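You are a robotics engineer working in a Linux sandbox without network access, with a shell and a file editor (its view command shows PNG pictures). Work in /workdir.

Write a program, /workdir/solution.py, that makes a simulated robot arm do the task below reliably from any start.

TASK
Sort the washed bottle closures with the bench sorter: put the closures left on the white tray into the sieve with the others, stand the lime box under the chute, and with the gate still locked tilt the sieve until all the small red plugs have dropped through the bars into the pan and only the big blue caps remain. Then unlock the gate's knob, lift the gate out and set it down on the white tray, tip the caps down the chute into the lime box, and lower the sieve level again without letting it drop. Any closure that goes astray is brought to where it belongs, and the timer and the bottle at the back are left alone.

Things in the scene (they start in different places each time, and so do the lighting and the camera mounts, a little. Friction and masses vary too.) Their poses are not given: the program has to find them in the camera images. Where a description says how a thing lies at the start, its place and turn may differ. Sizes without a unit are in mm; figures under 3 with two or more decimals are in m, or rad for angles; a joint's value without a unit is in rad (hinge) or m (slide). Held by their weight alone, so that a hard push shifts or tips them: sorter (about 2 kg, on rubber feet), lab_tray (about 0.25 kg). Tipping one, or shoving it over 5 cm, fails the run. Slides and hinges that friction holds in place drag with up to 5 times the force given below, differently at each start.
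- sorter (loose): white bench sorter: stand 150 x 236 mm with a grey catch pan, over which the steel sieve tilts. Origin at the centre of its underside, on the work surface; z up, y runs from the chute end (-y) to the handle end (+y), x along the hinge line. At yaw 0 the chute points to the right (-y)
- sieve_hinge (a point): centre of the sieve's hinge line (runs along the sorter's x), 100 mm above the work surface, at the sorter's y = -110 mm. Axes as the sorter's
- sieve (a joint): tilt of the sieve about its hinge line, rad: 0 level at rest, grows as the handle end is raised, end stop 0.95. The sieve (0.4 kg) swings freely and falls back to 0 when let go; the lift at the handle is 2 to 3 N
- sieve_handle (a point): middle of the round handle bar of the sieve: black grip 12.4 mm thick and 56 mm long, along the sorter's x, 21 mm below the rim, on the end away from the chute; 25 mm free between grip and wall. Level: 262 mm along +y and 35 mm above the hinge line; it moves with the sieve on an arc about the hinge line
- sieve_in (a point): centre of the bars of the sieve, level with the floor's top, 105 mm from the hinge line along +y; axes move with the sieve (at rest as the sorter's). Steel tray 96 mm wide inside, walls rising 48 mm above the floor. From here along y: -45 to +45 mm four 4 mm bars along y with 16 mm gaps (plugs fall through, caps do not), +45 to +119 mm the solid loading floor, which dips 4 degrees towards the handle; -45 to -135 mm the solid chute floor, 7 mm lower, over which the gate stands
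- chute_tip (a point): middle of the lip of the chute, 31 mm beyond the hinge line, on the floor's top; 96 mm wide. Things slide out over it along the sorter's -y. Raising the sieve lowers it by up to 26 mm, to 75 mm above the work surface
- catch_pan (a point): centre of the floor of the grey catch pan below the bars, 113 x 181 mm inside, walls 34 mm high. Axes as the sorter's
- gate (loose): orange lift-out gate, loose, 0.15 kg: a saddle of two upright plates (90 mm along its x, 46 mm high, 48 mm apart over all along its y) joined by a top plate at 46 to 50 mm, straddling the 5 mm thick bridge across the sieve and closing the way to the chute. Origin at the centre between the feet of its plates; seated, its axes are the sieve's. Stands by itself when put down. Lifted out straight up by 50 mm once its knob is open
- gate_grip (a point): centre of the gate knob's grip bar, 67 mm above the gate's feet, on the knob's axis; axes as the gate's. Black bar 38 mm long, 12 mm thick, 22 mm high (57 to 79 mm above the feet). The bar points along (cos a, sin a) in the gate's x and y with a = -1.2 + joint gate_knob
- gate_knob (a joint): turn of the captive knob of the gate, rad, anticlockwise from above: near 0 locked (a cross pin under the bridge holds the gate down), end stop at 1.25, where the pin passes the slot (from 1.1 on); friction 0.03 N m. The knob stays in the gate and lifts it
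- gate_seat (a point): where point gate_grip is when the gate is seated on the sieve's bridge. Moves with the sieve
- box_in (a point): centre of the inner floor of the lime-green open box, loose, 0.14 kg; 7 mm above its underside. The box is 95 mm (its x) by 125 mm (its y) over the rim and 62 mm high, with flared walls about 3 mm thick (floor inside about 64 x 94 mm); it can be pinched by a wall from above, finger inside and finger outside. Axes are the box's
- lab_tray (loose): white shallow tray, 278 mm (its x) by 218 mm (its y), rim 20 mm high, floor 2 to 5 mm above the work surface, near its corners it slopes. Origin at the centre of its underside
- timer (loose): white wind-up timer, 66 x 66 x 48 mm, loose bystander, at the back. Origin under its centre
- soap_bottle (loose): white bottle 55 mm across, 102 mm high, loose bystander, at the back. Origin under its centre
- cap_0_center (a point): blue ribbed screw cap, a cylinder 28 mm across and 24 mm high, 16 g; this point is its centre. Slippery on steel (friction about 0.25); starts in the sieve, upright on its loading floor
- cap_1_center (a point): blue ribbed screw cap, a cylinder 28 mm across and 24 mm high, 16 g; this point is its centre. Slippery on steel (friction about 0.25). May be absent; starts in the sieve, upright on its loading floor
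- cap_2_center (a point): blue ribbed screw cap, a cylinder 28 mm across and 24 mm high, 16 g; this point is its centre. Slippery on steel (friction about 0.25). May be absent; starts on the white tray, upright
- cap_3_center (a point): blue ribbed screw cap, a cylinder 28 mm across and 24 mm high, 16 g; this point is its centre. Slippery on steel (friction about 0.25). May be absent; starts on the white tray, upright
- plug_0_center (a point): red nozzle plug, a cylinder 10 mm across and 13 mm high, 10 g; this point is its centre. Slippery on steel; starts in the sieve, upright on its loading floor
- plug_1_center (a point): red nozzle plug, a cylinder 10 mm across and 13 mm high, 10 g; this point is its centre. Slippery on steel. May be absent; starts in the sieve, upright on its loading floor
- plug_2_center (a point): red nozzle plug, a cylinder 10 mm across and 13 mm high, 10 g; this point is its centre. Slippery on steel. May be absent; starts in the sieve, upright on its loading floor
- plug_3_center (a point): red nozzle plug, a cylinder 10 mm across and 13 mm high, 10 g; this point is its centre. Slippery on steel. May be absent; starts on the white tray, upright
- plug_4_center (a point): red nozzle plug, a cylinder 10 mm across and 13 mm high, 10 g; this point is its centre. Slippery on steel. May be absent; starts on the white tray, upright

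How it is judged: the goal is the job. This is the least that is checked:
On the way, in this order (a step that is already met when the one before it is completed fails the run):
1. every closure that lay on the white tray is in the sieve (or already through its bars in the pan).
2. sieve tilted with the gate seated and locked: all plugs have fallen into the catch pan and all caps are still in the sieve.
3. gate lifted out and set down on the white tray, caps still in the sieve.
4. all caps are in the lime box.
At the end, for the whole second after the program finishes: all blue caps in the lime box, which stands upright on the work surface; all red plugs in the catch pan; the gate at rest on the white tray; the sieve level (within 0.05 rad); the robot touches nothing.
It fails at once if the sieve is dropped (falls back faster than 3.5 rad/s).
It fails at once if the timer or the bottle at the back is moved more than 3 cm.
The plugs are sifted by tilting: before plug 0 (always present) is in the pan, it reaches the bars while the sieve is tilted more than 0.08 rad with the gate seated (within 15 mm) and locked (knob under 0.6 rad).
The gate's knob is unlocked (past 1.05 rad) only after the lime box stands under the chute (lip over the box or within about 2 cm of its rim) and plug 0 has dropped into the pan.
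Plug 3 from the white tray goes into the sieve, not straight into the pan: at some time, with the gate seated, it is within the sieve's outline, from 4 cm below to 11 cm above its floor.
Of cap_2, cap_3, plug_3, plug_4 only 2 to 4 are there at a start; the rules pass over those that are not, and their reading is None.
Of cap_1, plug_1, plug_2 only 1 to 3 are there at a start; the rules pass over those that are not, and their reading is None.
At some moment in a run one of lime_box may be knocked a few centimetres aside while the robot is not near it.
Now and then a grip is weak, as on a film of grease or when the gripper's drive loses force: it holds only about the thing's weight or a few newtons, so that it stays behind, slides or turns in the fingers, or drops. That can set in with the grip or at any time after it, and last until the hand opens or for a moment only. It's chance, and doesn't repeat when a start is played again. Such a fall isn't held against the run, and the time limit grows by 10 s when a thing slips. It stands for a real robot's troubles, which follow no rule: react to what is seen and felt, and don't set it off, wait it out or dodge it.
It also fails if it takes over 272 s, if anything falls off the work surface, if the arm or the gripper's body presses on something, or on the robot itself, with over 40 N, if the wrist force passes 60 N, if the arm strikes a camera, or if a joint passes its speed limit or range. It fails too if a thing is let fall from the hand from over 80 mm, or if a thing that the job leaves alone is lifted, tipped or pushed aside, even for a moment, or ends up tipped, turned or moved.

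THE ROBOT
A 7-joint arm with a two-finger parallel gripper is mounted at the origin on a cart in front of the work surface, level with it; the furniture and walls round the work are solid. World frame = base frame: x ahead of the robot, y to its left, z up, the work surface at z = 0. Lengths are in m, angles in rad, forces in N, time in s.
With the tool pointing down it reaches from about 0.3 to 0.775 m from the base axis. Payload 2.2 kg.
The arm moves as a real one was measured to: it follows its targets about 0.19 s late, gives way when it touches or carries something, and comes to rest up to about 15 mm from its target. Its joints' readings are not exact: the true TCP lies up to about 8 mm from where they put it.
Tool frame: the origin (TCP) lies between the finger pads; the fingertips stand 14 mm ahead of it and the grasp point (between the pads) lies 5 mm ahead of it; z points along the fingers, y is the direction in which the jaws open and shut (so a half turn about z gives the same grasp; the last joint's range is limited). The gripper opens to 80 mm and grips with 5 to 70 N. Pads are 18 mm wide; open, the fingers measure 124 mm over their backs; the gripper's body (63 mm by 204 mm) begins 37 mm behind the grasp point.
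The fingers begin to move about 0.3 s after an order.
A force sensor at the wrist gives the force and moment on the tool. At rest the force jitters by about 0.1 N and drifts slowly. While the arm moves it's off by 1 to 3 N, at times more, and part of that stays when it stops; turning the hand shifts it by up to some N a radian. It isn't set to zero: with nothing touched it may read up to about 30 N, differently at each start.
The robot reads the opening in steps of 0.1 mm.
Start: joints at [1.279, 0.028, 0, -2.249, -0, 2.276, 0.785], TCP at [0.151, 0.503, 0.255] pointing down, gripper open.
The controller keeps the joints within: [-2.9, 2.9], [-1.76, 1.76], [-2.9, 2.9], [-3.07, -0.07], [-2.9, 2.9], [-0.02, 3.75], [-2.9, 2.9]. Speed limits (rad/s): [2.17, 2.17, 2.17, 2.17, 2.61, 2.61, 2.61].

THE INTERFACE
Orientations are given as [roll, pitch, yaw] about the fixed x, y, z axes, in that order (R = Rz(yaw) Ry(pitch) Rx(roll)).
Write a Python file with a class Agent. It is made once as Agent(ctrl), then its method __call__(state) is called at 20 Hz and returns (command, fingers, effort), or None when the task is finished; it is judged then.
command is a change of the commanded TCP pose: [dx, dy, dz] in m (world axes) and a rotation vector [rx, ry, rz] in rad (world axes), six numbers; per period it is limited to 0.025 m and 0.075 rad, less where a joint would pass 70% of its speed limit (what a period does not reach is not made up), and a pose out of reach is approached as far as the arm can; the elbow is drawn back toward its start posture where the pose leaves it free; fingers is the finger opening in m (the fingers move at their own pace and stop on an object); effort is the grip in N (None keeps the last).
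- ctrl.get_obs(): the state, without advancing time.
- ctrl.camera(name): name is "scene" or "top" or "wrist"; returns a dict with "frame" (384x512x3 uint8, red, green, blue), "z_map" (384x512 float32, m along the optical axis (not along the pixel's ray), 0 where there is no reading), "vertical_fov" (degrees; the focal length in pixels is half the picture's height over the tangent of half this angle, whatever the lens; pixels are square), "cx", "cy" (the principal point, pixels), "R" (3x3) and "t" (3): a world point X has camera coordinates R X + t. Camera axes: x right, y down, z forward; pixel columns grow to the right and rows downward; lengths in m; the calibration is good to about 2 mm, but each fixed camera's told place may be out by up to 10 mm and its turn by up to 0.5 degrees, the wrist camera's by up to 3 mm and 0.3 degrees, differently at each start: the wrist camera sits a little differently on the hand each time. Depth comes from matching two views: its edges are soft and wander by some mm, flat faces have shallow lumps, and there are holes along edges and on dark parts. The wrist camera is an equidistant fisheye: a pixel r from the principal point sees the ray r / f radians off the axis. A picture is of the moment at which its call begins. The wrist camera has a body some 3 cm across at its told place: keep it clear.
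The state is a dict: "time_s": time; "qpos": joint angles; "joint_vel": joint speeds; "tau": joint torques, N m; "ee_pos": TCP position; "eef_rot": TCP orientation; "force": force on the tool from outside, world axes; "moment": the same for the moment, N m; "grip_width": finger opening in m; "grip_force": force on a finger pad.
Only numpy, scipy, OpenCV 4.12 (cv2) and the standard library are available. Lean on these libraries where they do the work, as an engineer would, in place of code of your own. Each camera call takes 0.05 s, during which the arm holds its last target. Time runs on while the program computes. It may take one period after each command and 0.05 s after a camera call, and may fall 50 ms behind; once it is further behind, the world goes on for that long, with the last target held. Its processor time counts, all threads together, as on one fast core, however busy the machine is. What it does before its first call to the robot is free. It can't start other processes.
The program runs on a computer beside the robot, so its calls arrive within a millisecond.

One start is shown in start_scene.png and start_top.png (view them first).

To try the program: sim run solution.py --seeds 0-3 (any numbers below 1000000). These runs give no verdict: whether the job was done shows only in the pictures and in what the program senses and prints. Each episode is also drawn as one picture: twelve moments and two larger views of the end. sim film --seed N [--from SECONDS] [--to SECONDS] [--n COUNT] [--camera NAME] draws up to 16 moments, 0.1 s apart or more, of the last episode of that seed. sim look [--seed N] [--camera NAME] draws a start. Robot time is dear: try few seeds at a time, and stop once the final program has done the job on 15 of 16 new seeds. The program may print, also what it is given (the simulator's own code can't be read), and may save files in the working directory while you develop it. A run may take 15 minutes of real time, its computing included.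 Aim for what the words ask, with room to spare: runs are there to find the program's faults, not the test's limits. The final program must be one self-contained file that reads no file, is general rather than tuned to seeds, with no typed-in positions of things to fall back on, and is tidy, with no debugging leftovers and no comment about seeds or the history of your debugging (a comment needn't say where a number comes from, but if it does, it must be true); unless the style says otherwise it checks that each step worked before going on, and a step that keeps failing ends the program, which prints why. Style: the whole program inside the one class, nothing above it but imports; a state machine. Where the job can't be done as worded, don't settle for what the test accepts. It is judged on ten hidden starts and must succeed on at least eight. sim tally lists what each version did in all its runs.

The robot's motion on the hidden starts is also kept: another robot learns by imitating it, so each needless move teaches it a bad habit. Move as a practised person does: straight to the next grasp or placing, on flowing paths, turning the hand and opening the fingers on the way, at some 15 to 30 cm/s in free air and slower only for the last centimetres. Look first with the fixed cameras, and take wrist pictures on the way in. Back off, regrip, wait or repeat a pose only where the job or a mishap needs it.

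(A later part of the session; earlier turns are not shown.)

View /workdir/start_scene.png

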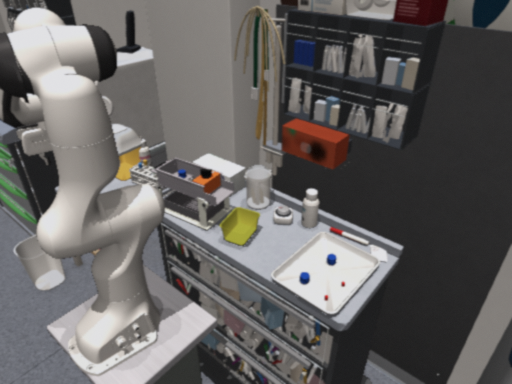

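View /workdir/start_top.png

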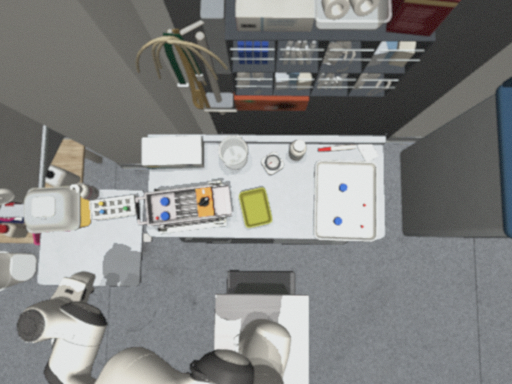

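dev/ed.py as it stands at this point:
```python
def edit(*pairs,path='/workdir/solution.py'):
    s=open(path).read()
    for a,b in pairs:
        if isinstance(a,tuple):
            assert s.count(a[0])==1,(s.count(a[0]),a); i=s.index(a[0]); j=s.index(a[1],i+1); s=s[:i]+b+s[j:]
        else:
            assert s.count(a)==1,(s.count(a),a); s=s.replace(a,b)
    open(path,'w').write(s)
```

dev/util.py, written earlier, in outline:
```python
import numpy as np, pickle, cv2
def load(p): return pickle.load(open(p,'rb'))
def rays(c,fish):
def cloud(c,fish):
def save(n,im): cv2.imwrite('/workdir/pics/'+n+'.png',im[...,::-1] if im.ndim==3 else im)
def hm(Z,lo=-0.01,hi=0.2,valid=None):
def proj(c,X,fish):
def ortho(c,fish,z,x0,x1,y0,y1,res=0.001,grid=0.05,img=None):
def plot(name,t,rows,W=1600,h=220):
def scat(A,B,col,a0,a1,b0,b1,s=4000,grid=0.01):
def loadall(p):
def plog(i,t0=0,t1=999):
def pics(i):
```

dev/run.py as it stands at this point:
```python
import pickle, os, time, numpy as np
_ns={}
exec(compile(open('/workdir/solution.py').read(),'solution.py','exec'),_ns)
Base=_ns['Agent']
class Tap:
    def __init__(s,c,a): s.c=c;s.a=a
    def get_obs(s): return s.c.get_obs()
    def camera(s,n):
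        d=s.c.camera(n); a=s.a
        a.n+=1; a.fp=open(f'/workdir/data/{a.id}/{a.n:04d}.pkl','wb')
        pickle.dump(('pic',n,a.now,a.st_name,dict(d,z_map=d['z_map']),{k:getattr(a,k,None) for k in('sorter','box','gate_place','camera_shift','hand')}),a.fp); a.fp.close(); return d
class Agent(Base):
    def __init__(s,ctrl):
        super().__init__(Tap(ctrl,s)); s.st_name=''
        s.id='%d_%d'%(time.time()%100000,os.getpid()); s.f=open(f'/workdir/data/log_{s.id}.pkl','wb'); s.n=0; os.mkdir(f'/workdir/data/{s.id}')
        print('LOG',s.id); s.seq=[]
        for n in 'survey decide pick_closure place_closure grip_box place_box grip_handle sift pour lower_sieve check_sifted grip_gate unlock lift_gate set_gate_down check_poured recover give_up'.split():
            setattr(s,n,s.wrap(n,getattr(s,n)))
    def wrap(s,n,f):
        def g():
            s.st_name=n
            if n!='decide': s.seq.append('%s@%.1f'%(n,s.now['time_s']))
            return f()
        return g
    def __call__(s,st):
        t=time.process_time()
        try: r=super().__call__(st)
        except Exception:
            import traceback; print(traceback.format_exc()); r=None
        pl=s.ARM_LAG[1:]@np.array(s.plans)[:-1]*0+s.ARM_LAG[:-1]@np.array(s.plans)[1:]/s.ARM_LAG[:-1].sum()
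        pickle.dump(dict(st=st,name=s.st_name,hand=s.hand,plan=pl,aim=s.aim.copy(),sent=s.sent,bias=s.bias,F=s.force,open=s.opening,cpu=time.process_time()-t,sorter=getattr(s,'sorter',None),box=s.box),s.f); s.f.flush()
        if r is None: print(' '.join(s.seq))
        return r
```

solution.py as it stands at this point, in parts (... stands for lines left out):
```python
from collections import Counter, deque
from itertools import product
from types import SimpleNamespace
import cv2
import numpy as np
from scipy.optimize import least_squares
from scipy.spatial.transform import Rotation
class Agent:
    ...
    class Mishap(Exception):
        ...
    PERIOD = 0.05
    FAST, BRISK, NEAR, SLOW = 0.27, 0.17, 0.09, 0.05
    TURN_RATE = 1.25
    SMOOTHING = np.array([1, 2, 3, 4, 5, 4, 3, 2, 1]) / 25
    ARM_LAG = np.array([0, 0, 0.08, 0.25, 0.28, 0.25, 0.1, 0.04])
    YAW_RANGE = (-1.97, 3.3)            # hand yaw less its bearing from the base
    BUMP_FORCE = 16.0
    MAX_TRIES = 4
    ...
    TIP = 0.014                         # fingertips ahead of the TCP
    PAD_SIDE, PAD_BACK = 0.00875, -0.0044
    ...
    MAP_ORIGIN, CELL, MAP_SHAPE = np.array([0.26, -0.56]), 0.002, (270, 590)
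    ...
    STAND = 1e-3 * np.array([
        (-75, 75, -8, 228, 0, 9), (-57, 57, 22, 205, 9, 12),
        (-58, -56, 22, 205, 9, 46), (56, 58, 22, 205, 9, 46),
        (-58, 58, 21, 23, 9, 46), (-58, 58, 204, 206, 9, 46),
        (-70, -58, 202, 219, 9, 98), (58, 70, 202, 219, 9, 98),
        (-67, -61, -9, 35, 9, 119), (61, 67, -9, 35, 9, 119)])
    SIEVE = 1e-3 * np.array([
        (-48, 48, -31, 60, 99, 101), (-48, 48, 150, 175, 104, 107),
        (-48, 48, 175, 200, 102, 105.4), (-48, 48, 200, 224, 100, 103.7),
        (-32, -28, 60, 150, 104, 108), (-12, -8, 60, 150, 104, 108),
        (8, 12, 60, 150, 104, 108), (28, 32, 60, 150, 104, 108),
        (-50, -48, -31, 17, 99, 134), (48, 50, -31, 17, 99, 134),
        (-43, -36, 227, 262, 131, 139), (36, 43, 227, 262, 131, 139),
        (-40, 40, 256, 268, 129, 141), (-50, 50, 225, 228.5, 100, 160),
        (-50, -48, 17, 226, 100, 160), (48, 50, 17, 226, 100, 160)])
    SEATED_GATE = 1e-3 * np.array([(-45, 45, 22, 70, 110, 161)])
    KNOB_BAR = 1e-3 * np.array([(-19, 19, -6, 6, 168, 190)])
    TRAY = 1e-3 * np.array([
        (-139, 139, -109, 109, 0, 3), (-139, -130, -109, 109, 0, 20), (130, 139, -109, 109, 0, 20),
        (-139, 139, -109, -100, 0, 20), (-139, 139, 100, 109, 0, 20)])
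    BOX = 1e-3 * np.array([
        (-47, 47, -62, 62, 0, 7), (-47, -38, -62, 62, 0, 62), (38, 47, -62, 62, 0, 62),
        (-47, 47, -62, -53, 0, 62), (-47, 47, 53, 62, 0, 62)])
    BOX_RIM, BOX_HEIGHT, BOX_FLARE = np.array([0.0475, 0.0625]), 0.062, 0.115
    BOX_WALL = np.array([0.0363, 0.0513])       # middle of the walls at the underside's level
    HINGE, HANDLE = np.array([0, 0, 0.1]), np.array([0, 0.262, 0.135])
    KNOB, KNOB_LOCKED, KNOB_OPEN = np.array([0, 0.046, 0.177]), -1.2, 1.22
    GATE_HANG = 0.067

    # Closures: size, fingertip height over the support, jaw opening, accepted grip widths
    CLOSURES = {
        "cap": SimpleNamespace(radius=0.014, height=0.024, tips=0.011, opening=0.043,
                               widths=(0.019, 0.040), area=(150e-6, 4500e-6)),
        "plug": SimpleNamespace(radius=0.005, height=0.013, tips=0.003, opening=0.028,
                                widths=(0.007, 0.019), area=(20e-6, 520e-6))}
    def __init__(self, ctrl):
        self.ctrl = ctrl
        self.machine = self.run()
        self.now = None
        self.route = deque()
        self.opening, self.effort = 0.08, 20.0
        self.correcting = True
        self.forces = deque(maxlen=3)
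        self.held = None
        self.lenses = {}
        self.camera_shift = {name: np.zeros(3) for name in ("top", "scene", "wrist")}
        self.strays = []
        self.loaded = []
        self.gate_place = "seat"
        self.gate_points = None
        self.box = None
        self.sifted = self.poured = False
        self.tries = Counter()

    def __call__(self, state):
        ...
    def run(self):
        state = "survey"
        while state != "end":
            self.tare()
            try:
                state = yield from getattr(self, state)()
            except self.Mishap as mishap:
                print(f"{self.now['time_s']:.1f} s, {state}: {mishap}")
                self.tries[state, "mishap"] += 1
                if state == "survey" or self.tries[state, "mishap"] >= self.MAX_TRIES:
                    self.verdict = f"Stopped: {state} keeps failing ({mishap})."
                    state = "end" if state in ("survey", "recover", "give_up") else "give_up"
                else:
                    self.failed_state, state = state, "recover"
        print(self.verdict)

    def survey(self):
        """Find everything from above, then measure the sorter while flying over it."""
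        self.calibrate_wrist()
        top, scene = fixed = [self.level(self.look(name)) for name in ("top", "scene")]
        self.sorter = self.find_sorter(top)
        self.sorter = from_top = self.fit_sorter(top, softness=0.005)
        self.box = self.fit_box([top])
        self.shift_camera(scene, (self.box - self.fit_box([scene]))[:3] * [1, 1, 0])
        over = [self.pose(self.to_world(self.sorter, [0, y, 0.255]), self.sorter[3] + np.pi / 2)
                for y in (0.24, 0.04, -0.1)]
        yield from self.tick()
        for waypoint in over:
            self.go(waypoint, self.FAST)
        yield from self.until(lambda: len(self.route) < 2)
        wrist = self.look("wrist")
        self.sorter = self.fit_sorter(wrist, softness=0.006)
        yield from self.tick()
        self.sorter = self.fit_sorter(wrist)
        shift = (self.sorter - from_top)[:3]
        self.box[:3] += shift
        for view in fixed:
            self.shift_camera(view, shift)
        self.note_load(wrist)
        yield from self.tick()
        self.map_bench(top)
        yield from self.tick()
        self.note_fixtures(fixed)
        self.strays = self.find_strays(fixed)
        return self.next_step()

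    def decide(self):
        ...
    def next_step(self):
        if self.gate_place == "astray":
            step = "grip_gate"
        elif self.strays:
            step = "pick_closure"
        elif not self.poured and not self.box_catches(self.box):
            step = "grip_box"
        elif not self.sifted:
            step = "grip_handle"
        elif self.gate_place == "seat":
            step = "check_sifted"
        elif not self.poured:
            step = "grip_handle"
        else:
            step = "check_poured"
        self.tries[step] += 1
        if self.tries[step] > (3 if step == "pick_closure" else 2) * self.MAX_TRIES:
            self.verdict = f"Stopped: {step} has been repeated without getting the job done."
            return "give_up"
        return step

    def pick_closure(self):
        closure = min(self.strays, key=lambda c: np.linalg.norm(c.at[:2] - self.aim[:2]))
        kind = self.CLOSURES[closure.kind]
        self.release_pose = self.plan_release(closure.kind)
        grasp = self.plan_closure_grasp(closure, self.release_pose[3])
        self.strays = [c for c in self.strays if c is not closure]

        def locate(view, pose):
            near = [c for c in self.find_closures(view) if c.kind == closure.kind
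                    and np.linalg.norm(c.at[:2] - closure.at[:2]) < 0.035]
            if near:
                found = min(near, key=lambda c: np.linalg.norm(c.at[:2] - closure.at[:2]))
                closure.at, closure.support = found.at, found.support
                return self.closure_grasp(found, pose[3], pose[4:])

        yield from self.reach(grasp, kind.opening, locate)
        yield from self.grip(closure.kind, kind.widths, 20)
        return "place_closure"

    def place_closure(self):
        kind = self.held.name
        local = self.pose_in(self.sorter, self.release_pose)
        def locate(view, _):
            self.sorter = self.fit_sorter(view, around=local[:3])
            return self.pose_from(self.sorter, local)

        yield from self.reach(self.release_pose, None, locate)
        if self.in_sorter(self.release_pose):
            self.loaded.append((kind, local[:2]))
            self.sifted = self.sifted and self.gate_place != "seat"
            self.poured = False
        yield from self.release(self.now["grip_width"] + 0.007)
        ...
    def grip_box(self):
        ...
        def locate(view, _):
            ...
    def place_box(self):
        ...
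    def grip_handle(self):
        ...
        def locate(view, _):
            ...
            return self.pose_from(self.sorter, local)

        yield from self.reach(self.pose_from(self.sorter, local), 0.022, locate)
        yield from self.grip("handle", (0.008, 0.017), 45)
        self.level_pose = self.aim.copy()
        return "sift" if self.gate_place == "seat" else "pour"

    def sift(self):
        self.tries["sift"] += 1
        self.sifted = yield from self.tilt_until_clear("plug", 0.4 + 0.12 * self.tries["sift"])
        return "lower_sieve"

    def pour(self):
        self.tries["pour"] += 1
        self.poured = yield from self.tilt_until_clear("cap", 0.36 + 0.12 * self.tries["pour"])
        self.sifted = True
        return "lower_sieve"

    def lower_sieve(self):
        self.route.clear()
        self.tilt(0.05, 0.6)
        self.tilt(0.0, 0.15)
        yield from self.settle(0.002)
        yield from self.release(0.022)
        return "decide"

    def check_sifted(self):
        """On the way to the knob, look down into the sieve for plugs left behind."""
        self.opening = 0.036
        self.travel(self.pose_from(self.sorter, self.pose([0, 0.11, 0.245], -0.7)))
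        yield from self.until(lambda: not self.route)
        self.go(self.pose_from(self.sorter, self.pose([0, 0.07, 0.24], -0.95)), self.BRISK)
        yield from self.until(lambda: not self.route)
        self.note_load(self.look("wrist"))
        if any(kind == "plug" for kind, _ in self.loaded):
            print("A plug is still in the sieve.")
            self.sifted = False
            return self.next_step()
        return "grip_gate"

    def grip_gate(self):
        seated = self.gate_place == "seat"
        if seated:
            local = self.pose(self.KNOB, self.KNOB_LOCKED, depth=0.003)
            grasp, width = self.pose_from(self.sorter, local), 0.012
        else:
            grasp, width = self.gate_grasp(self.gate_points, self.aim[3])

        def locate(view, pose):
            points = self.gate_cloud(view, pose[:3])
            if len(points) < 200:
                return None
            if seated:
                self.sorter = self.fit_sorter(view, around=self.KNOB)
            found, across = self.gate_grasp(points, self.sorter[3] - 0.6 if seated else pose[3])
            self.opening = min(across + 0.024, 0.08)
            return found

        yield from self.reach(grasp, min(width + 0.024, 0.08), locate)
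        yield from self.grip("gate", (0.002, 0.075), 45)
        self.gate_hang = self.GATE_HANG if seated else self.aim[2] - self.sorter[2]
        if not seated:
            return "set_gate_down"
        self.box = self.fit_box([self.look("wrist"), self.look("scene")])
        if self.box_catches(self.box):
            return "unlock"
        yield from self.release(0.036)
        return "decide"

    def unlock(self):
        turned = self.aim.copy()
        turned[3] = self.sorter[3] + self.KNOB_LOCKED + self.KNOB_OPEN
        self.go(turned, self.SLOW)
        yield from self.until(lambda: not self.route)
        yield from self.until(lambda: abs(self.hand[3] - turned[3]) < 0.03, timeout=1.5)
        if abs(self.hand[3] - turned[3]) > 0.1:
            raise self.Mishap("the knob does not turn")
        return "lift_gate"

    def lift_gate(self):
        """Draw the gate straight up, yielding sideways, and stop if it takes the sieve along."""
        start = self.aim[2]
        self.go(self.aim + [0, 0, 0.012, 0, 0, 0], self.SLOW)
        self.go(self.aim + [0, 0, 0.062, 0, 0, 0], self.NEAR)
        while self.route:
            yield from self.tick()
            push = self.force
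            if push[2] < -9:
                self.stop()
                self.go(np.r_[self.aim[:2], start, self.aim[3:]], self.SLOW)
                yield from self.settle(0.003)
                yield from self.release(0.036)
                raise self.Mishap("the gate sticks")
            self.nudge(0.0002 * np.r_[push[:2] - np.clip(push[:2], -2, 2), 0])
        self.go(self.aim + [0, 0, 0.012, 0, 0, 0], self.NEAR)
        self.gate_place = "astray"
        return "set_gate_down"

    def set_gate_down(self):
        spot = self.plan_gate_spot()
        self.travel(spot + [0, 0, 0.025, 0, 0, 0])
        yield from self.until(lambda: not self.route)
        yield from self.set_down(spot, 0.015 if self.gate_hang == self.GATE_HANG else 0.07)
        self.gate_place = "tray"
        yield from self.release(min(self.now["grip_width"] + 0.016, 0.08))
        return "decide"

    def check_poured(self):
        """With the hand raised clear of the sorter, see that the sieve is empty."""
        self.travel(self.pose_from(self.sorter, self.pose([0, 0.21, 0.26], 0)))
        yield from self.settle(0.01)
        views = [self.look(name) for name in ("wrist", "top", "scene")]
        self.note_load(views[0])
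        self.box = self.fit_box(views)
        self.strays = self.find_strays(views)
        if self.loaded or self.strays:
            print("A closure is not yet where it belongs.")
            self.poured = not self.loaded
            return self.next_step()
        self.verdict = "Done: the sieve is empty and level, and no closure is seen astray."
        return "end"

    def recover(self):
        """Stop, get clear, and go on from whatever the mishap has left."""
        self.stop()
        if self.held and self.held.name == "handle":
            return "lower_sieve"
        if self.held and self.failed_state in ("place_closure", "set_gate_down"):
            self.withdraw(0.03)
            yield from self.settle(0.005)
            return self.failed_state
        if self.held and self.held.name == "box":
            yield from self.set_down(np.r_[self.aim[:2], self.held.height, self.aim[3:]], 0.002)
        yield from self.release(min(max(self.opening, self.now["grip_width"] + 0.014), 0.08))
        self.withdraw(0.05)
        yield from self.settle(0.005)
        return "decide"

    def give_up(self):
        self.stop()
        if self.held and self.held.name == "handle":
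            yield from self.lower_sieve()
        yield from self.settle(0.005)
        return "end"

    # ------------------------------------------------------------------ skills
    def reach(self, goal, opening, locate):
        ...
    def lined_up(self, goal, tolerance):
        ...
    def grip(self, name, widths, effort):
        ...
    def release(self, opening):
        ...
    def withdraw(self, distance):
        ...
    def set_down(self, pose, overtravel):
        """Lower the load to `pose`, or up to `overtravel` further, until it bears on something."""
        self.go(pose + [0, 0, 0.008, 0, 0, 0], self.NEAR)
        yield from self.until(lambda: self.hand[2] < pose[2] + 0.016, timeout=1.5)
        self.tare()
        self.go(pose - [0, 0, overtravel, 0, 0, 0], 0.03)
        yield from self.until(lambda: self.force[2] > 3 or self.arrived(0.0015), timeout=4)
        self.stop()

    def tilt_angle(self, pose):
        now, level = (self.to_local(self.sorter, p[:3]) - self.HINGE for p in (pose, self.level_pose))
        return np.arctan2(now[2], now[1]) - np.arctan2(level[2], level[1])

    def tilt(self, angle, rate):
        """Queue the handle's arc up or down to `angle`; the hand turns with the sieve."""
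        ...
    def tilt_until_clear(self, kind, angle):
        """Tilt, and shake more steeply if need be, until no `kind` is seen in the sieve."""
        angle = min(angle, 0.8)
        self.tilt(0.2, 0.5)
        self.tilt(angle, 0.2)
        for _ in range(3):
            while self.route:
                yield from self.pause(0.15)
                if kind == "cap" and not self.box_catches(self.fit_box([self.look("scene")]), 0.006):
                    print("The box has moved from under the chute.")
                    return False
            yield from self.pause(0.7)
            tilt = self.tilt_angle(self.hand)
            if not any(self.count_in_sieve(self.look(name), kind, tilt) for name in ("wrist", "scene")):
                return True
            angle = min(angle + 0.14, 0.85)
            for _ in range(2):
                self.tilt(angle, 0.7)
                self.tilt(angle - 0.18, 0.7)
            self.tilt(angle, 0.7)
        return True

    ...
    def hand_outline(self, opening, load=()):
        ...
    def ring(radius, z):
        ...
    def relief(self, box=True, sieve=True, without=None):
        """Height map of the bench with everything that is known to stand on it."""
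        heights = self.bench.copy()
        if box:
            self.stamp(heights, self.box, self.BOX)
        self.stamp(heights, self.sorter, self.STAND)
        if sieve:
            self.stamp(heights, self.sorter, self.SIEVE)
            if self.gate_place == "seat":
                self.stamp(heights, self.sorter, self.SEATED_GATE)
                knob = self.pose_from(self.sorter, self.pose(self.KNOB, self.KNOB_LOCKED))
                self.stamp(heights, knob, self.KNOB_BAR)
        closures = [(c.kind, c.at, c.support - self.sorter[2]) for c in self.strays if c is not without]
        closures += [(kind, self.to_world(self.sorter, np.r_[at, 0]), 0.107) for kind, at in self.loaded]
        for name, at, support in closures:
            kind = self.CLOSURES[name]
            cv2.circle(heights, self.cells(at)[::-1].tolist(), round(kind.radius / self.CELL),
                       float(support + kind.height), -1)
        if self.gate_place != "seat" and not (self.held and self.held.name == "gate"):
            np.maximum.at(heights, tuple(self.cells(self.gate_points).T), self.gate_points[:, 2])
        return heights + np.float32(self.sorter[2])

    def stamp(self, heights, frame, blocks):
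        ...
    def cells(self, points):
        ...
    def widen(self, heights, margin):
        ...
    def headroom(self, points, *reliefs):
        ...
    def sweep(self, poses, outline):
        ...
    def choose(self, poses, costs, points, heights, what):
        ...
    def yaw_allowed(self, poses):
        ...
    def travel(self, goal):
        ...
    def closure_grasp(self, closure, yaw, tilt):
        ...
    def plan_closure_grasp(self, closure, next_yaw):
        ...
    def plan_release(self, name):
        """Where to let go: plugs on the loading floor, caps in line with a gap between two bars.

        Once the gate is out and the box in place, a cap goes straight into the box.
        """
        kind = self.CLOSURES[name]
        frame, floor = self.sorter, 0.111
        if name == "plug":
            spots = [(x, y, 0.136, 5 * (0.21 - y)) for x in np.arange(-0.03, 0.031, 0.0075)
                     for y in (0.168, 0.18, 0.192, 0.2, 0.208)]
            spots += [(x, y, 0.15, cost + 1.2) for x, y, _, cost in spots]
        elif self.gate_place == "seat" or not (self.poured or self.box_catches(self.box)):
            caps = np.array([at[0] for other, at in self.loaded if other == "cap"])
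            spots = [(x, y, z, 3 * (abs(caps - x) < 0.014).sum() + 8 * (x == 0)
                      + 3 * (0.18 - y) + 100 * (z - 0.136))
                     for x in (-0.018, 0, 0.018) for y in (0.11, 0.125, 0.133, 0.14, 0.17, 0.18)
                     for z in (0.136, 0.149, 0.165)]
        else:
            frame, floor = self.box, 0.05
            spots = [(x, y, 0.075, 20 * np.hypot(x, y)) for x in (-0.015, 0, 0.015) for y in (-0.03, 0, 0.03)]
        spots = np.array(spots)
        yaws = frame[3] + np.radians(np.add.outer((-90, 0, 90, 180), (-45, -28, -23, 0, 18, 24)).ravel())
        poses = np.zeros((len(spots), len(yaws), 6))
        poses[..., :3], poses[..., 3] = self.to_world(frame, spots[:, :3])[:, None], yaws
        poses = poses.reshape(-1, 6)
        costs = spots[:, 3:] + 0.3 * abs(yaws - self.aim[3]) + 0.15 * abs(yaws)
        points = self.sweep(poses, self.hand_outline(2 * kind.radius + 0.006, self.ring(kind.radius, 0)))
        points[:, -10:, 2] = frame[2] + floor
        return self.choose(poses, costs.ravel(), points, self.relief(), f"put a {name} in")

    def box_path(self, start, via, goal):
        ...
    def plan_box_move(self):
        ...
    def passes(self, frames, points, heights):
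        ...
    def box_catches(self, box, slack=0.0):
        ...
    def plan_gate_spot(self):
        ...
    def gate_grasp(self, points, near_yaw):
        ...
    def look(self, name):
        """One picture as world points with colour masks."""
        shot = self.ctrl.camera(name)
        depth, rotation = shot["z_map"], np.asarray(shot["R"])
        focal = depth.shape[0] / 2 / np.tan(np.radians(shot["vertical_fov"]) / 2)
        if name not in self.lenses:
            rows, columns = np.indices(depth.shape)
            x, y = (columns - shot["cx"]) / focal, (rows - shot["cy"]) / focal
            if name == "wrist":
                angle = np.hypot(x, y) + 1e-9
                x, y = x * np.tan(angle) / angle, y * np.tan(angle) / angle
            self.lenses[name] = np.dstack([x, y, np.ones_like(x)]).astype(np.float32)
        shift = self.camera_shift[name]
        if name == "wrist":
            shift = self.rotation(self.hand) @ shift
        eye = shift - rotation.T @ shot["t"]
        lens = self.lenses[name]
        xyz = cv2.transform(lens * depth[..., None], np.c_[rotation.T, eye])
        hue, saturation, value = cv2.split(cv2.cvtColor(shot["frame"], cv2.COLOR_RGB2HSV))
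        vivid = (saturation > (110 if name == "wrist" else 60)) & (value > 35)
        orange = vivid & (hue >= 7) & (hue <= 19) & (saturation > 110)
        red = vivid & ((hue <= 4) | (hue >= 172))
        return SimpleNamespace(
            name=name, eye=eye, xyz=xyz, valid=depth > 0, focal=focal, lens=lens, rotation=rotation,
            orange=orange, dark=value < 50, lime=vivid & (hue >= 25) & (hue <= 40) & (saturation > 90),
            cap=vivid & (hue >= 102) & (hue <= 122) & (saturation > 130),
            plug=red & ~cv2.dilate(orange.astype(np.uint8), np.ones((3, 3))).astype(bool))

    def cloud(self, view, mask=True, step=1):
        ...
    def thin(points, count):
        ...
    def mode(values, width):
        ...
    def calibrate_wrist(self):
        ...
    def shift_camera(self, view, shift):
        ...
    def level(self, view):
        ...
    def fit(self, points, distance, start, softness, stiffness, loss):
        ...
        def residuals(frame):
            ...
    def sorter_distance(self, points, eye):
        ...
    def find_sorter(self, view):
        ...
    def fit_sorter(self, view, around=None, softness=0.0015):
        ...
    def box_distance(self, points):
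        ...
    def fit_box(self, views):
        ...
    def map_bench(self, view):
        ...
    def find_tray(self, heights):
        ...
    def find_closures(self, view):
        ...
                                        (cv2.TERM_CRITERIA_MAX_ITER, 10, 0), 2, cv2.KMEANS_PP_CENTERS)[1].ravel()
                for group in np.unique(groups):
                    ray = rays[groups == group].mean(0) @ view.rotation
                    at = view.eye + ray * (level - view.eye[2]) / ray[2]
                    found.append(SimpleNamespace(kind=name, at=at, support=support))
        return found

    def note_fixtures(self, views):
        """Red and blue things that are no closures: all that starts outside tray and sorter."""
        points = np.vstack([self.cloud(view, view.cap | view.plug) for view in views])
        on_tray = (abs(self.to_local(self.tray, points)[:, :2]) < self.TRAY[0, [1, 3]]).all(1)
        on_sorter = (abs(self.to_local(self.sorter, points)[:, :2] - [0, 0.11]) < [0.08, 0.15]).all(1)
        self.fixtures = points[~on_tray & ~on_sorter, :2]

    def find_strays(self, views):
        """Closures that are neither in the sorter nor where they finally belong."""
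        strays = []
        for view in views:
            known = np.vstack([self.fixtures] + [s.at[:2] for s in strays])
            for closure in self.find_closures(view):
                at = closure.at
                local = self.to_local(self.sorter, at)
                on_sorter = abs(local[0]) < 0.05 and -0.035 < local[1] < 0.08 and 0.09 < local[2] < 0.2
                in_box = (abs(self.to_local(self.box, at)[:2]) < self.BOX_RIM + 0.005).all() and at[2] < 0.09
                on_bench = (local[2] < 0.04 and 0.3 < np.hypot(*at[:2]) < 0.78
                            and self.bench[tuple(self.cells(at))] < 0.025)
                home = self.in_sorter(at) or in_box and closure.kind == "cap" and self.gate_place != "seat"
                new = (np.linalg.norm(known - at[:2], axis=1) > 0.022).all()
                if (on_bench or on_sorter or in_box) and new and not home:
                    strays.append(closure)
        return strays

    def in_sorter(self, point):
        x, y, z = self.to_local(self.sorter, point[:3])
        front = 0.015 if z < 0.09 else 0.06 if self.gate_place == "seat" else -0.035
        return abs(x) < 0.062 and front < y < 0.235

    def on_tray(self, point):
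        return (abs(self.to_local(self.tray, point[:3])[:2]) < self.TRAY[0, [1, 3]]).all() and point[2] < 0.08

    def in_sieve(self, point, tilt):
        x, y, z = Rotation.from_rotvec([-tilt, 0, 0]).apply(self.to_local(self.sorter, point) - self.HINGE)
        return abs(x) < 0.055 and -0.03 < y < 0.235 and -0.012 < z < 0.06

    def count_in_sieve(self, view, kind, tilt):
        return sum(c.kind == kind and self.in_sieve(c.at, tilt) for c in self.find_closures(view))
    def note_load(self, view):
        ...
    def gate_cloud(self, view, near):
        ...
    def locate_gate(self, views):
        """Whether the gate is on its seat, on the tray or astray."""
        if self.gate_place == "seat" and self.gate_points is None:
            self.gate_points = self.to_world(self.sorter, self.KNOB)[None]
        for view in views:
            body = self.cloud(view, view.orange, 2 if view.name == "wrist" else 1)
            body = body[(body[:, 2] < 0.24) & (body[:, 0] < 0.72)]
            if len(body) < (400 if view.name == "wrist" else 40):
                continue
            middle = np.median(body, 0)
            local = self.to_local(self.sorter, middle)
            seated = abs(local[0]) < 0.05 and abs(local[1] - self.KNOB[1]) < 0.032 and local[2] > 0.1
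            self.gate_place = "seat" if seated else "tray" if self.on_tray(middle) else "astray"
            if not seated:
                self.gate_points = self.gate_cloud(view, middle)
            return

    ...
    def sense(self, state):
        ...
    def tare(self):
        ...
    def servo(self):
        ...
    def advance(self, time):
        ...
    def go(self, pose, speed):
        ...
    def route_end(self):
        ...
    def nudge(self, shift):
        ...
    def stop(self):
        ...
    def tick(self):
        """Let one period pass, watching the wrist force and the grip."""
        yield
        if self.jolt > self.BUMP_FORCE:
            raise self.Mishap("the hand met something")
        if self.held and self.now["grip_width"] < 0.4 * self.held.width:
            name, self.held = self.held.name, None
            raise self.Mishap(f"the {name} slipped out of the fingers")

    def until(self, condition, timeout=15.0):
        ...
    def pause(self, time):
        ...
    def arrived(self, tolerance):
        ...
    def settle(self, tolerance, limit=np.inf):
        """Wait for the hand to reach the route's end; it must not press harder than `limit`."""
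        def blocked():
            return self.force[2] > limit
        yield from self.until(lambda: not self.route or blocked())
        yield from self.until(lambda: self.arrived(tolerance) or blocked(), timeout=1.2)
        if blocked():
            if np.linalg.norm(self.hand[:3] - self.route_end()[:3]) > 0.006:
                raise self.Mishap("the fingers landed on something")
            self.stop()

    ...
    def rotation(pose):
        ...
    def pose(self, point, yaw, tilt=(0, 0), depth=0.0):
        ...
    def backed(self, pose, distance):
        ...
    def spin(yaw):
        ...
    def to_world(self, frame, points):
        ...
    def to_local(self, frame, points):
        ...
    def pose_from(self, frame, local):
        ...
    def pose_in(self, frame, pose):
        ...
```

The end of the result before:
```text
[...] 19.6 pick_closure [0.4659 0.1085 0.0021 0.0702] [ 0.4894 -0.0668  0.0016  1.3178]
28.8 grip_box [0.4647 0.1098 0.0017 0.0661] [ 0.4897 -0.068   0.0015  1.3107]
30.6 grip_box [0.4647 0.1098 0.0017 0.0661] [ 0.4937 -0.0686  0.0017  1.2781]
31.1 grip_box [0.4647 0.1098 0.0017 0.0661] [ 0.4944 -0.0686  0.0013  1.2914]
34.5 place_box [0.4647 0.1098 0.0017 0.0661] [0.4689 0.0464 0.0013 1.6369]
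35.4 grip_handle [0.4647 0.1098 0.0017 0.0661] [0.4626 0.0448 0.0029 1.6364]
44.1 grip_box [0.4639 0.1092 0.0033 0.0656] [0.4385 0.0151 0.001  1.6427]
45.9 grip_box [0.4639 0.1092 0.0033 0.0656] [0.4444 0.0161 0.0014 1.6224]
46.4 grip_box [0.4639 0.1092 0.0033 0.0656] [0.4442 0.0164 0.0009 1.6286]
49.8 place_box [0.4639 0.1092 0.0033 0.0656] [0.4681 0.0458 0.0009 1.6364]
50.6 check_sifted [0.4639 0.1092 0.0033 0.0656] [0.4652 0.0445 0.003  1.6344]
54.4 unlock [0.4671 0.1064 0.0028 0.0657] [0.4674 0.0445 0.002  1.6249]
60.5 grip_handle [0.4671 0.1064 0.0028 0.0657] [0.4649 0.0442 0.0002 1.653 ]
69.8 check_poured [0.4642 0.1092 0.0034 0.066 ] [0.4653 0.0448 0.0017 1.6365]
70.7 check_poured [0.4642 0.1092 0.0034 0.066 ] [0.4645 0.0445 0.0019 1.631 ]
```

```bash
cd /workdir/dev; python3 - <<'E'
from ed import edit
edit(
('(-50, -48, 17, 226, 100, 160), (48, 50, 17, 226, 100, 160)])','(-50, -48, 17, 226, 100, 160), (48, 50, 17, 226, 100, 160), (-48, 48, 27, 65, 151, 156)])'),
('''        self.gate_points = None
        self.box = None
        self.sifted = self.poured = False
''','''        self.knob_turn = 0.0
        self.box = None
        self.sifted = self.poured = self.just_tilted = False
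'''),
('''                state = yield from getattr(self, state)()
''','''                following = yield from getattr(self, state)()
                self.tries[state, "mishap"] = 0
                state = following
'''),
('''        self.note_fixtures(fixed)
''','''        self.note_fixtures(fixed)
        self.gate_points = self.gate_cloud(top, self.to_world(self.sorter, self.KNOB))
'''),
(('        if self.gate_place == "astray":','        self.tries[step] += 1'),'''        if self.just_tilted:
            step = "inspect_sieve"
        elif self.gate_place == "astray":
            step = "grip_gate"
        elif self.strays:
            step = "pick_closure"
        elif not self.poured and not self.box_catches(self.box):
            step = "grip_box"
        elif self.gate_place == "seat":
            step = "grip_gate" if self.sifted else "grip_handle"
        elif not self.poured:
            step = "grip_handle"
        else:
            step = "finish"
'''),
('''        yield from self.reach(grasp, kind.opening, locate)
''','''        yield from self.reach(grasp, kind.opening, locate)
'''),
('''            self.sifted = self.sifted and self.gate_place != "seat"
            self.poured = False
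''','''            self.sifted = self.poured = False
'''),
(('    def sift(self)','    def grip_gate'),'''    def sift(self):
        self.tries["sift"] += 1
        yield from self.tilt_until_clear("plug", 0.42 + 0.12 * self.tries["sift"])
        return "lower_sieve"

    def pour(self):
        self.tries["pour"] += 1
        yield from self.tilt_until_clear("cap", 0.4 + 0.1 * self.tries["pour"])
        return "lower_sieve"

    def lower_sieve(self):
        self.route.clear()
        self.tilt(0.05, 0.6)
        self.tilt(0.0, 0.15)
        yield from self.until(lambda: self.tilt_angle(self.hand) < 0.08)
        self.tare()
        yield from self.until(lambda: self.arrived(0.002) or self.force[2] > 8, timeout=2)
        if self.tilt_angle(self.hand) > 0.06:
            raise self.Mishap("the sieve does not come down")
        yield from self.release(0.022)
        return "decide"

    def inspect_sieve(self):
        """Look down into the sieve on the way from the handle, for anything left behind."""
        seated = self.gate_place == "seat"
        if seated:
            self.travel(self.pose_from(self.sorter, self.pose([-0.025, 0.17, 0.235], -0.5)))
            self.go(self.pose_from(self.sorter, self.pose([-0.005, 0.07, 0.24], -1.05)), self.BRISK)
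            yield from self.until(lambda: not self.route)
        else:
            self.travel(self.pose_from(self.sorter, self.pose([-0.02, 0.21, 0.24], 0)))
            yield from self.settle(0.01)
        self.note_load(self.look("wrist"))
        left = [kind for kind, _ in self.loaded if kind == "plug" or not seated]
        if left:
            print(f"Still in the sieve: {', '.join(left)}.")
        self.sifted, self.poured, self.just_tilted = not left, not left and not seated, False
        return self.next_step()

'''),
('self.pose(self.KNOB, self.KNOB_LOCKED, depth=0.003)','self.pose(self.KNOB, self.KNOB_LOCKED + self.knob_turn, depth=0.005)'),
('knob = self.pose_from(self.sorter, self.pose(self.KNOB, self.KNOB_LOCKED))','knob = self.pose_from(self.sorter, self.pose(self.KNOB, self.KNOB_LOCKED + self.knob_turn))'),
('''self.GATE_HANG if seated else self.aim[2] - self.sorter[2]
''','''self.GATE_HANG if seated else self.aim[2] - self.sorter[2]
'''),
('GATE_HANG = 0.067','GATE_HANG = 0.072                   # the gate\'s feet below the TCP'),
('''            raise self.Mishap("the knob does not turn")
''','''            raise self.Mishap("the knob does not turn")
        self.knob_turn = self.KNOB_OPEN
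'''),
(('        self.go(self.aim + [0, 0, 0.062','    def set_gate_down'),'''        self.go(self.aim + [0, 0, 0.078, 0, 0, 0], self.NEAR)
        while self.route:
            yield from self.tick()
            if self.force[2] < -10:
                self.stop()
                self.go(np.r_[self.aim[:2], start, self.aim[3:]], self.SLOW)
                yield from self.settle(0.003)
                raise self.Mishap("the gate sticks")
            sideways = self.force[:2] - np.clip(self.force[:2], -2, 2)
            self.nudge(0.0002 * np.r_[sideways, 0])
        self.gate_place = "astray"
        return "set_gate_down"

'''),
('spot + [0, 0, 0.025, 0, 0, 0]','spot + [0, 0, 0.03, 0, 0, 0]'),
(('    def check_poured','    def give_up'),'''    def finish(self):
        yield from self.settle(0.005)
        self.verdict = ("Done: the sieve is empty and level, the gate is on the tray, "
                        "and no closure is seen astray.")
        return "end"

    def recover(self):
        """Halt, get clear, and go on from whatever the mishap has left."""
        self.route.clear()
        self.correcting = True
        if self.held and self.held.name == "handle":
            return "lower_sieve"
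        if self.held and self.failed_state in ("place_closure", "set_gate_down"):
            self.withdraw(0.03)
            yield from self.settle(0.005)
            return self.failed_state
        if self.held and self.held.name == "box":
            yield from self.set_down(np.r_[self.aim[:2], self.held.height, self.aim[3:]], 0.002)
        if self.held:
            yield from self.release(min(self.now["grip_width"] + 0.014, 0.08))
        else:
            self.opening = max(self.opening, 0.02)
            self.withdraw(np.clip(0.26 - self.aim[2], 0, 0.07))
        yield from self.settle(0.005)
        yield from self.pause(0.3)
        return "decide"

'''),
('''    def give_up(self):
        self.stop()
''','''    def give_up(self):
        self.route.clear()
'''),
(('        self.go(pose + [0, 0, 0.008','    def tilt_angle'),'''        self.go(pose + [0, 0, 0.008, 0, 0, 0], self.NEAR)
        self.go(pose - [0, 0, overtravel, 0, 0, 0], 0.03)
        yield from self.until(lambda: self.hand[2] < pose[2] + 0.04, timeout=1.5)
        self.tare()

        def bears():
            return self.force[2] > (3 if self.hand[2] < pose[2] + 0.008 else 7)
        yield from self.until(lambda: bears() or self.arrived(0.0015), timeout=4)
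        self.stop()

'''),
('''        angle = min(angle, 0.8)
''','''        angle, self.just_tilted = min(angle, 0.8), True
'''),
('''                    return False
''','''                    return
'''),
('''("wrist", "scene")):
                return True
''','''("wrist", "scene")):
                return
'''),
('''            self.tilt(angle, 0.7)
        return True
''','''            self.tilt(angle, 0.7)
'''),
('0.15 * abs(yaws)','0.2 * abs(yaws + 1)'),
(('    def note_fixtures','    def find_strays'),'''    def note_fixtures(self, views):
        """Mark the places whose colours are to be ignored: all tall things that stay put,
        and whatever red, blue or orange starts outside the tray and the sorter."""
        points = np.vstack([self.cloud(view, view.cap | view.plug | view.orange) for view in views])
        on_sorter = (abs(self.to_local(self.sorter, points)[:, :2] - [0, 0.11]) < [0.08, 0.15]).all(1)
        marks = np.zeros(self.MAP_SHAPE, np.float32)
        marks[tuple(self.cells(points[~self.on_tray(points) & ~on_sorter]).T)] = 1
        self.fixtures = (self.widen(marks, 0.012) > 0) | (self.widen(self.bench, 0.004) > 0.035)

'''),
('known = np.vstack([self.fixtures] + [s.at[:2] for s in strays])','known = np.reshape([s.at[:2] for s in strays], (-1, 2))'),
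('''                on_bench = (local[2] < 0.04 and 0.3 < np.hypot(*at[:2]) < 0.78
                            and self.bench[tuple(self.cells(at))] < 0.025)
''','''                on_bench = (local[2] < 0.04 and 0.3 < np.hypot(*at[:2]) < 0.78
                            and not self.fixtures[tuple(self.cells(at))])
'''),
(('    def on_tray','    def in_sieve'),'''    def on_tray(self, points, margin=0.0):
        return (abs(self.to_local(self.tray, points)[..., :2]) < self.TRAY[0, [1, 3]] - margin).all(-1)

'''),
('''        if self.gate_place == "seat" and self.gate_points is None:
            self.gate_points = self.to_world(self.sorter, self.KNOB)[None]
''',''),
('(body[:, 0] < 0.72)]','~self.fixtures[tuple(self.cells(body).T)]]'),
('"tray" if self.on_tray(middle) else','"tray" if self.on_tray(middle, 0.05) else'),
('''            raise self.Mishap("the hand met something")''','''            self.stop()
            raise self.Mishap("the hand met something")'''),
('''            if np.linalg.norm(self.hand[:3] - self.route_end()[:3]) > 0.006:
                raise self.Mishap("the fingers landed on something")
            self.stop()
''','''            short = np.linalg.norm(self.hand[:3] - self.route_end()[:3])
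            self.stop()
            if short > 0.006:
                raise self.Mishap("the fingers landed on something")
'''),
('orange=orange, dark=value < 50, lime','orange=orange, lime'),
)
edit(('check_sifted','inspect_sieve'),('check_poured','finish'),path='run.py')
E
cat > ends.py <<'E'
import sys,glob
from util import *
ims=[]
for i in sys.argv[1:]:
    P=pics(i); row=[]
    ins=[p for p in P if p[3]=='inspect_sieve']
    for l in ([ins[0],ins[-1]] if ins else [P[0],P[0]])+[[p for p in P if p[1]==c][-1] for c in('top','scene')]:
        im=l[4]['frame']
        if l[1]=='top': im=im[105:275,165:392]
        if l[1]=='scene': im=im[135:320,140:387]
        im=cv2.resize(im,(480,360),interpolation=cv2.INTER_CUBIC);cv2.putText(im,'%s %.1f %s'%(i,l[2]['time_s'],l[3]),(3,14),0,.5,(255,0,255));row.append(im)
    ims.append(np.hstack(row))
save('e',np.vstack(ims))
E
cd ..; rm -r data/2*; sim run dev/run.py --seeds 2-5
```

```text
seed 2: ran (68.75 s)
  peaks (forces smoothed over 0.04 s; joint_speed as a share of its limit): {'wrist_N': 6.81, 'joint_speed': 0.49}
  printed:
    LOG 26230_1532
    The box has moved from under the chute.
    Still in the sieve: cap, cap, plug.
    Done: the sieve is empty and level, the gate is on the tray, and no closure is seen astray.
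    survey@0.0 pick_closure@2.5 place_closure@5.8 pick_closure@10.1 place_closure@14.6 grip_box@19.2 place_box@23.0 grip_handle@25.5 sift@29.2 lower_sieve@32.0 inspect_sieve@34.3 grip_gate@35.5 unlock@37.8 lift_gate@39.3 set_gate_down@40.3 grip_handle@43.6 pour@48.0 lower_sieve@48.2 inspect_sieve@49.4 grip_box@50.2 place_box@53.7 grip_handle@56.6 pour@60.1 lower_sieve@63.2 inspect_sieve@65.7 finish@66.6
seed 3: ran (74.16 s, 0.06 s of it while the program computed)
  peaks (forces smoothed over 0.04 s; joint_speed as a share of its limit): {'wrist_N': 11.4, 'joint_speed': 0.48}
  printed:
    LOG 26230_1534
    71.1 s, pour: the handle slipped out of the fingers
    Done: the sieve is empty and level, the gate is on the tray, and no closure is seen astray.
    survey@0.0 pick_closure@2.3 place_closure@5.9 pick_closure@10.4 place_closure@14.9 pick_closure@19.5 place_closure@24.1 pick_closure@28.8 place_closure@33.4 grip_box@38.2 place_box@41.9 grip_handle@44.6 sift@48.4 lower_sieve@51.2 inspect_sieve@53.5 grip_gate@54.7 unlock@57.0 lift_gate@58.5 set_gate_down@59.5 grip_handle@63.6 pour@69.1 recover@71.1 inspect_sieve@72.3 finish@72.8
seed 4: ran (57.0 s)
  peaks (forces smoothed over 0.04 s; joint_speed as a share of its limit): {'wrist_N': 6.22, 'joint_speed': 0.7}
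  printed:
    LOG 26230_1533
    Done: the sieve is empty and level, the gate is on the tray, and no closure is seen astray.
    survey@0.0 pick_closure@2.4 place_closure@5.9 pick_closure@10.3 place_closure@15.1 grip_box@19.7 place_box@23.4 grip_handle@26.1 sift@29.8 lower_sieve@32.5 inspect_sieve@34.9 grip_gate@36.0 unlock@38.3 lift_gate@39.8 set_gate_down@40.8 grip_handle@44.3 pour@49.0 lower_sieve@51.6 inspect_sieve@53.9 finish@54.9
seed 5: ran (64.15 s)
  peaks (forces smoothed over 0.04 s; joint_speed as a share of its limit): {'wrist_N': 6.04, 'joint_speed': 0.51}
  printed:
    LOG 26230_1538
    Done: the sieve is empty and level, the gate is on the tray, and no closure is seen astray.
    survey@0.0 pick_closure@2.5 place_closure@5.8 pick_closure@10.0 place_closure@14.3 pick_closure@18.6 place_closure@22.9 grip_box@27.4 place_box@31.1 grip_handle@34.2 sift@37.9 lower_sieve@40.6 inspect_sieve@43.0 grip_gate@44.1 unlock@46.5 lift_gate@47.9 set_gate_down@48.9 grip_handle@52.0 pour@56.3 lower_sieve@59.0 inspect_sieve@61.1 finish@62.0
seed 2 drawn, picture: /workdir/pics/film_19_2.png
seed 3 drawn, picture: /workdir/pics/film_19_3.png
seed 4 drawn, picture: /workdir/pics/film_19_4.png
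seed 5 drawn, picture: /workdir/pics/film_19_5.png
4 run
```

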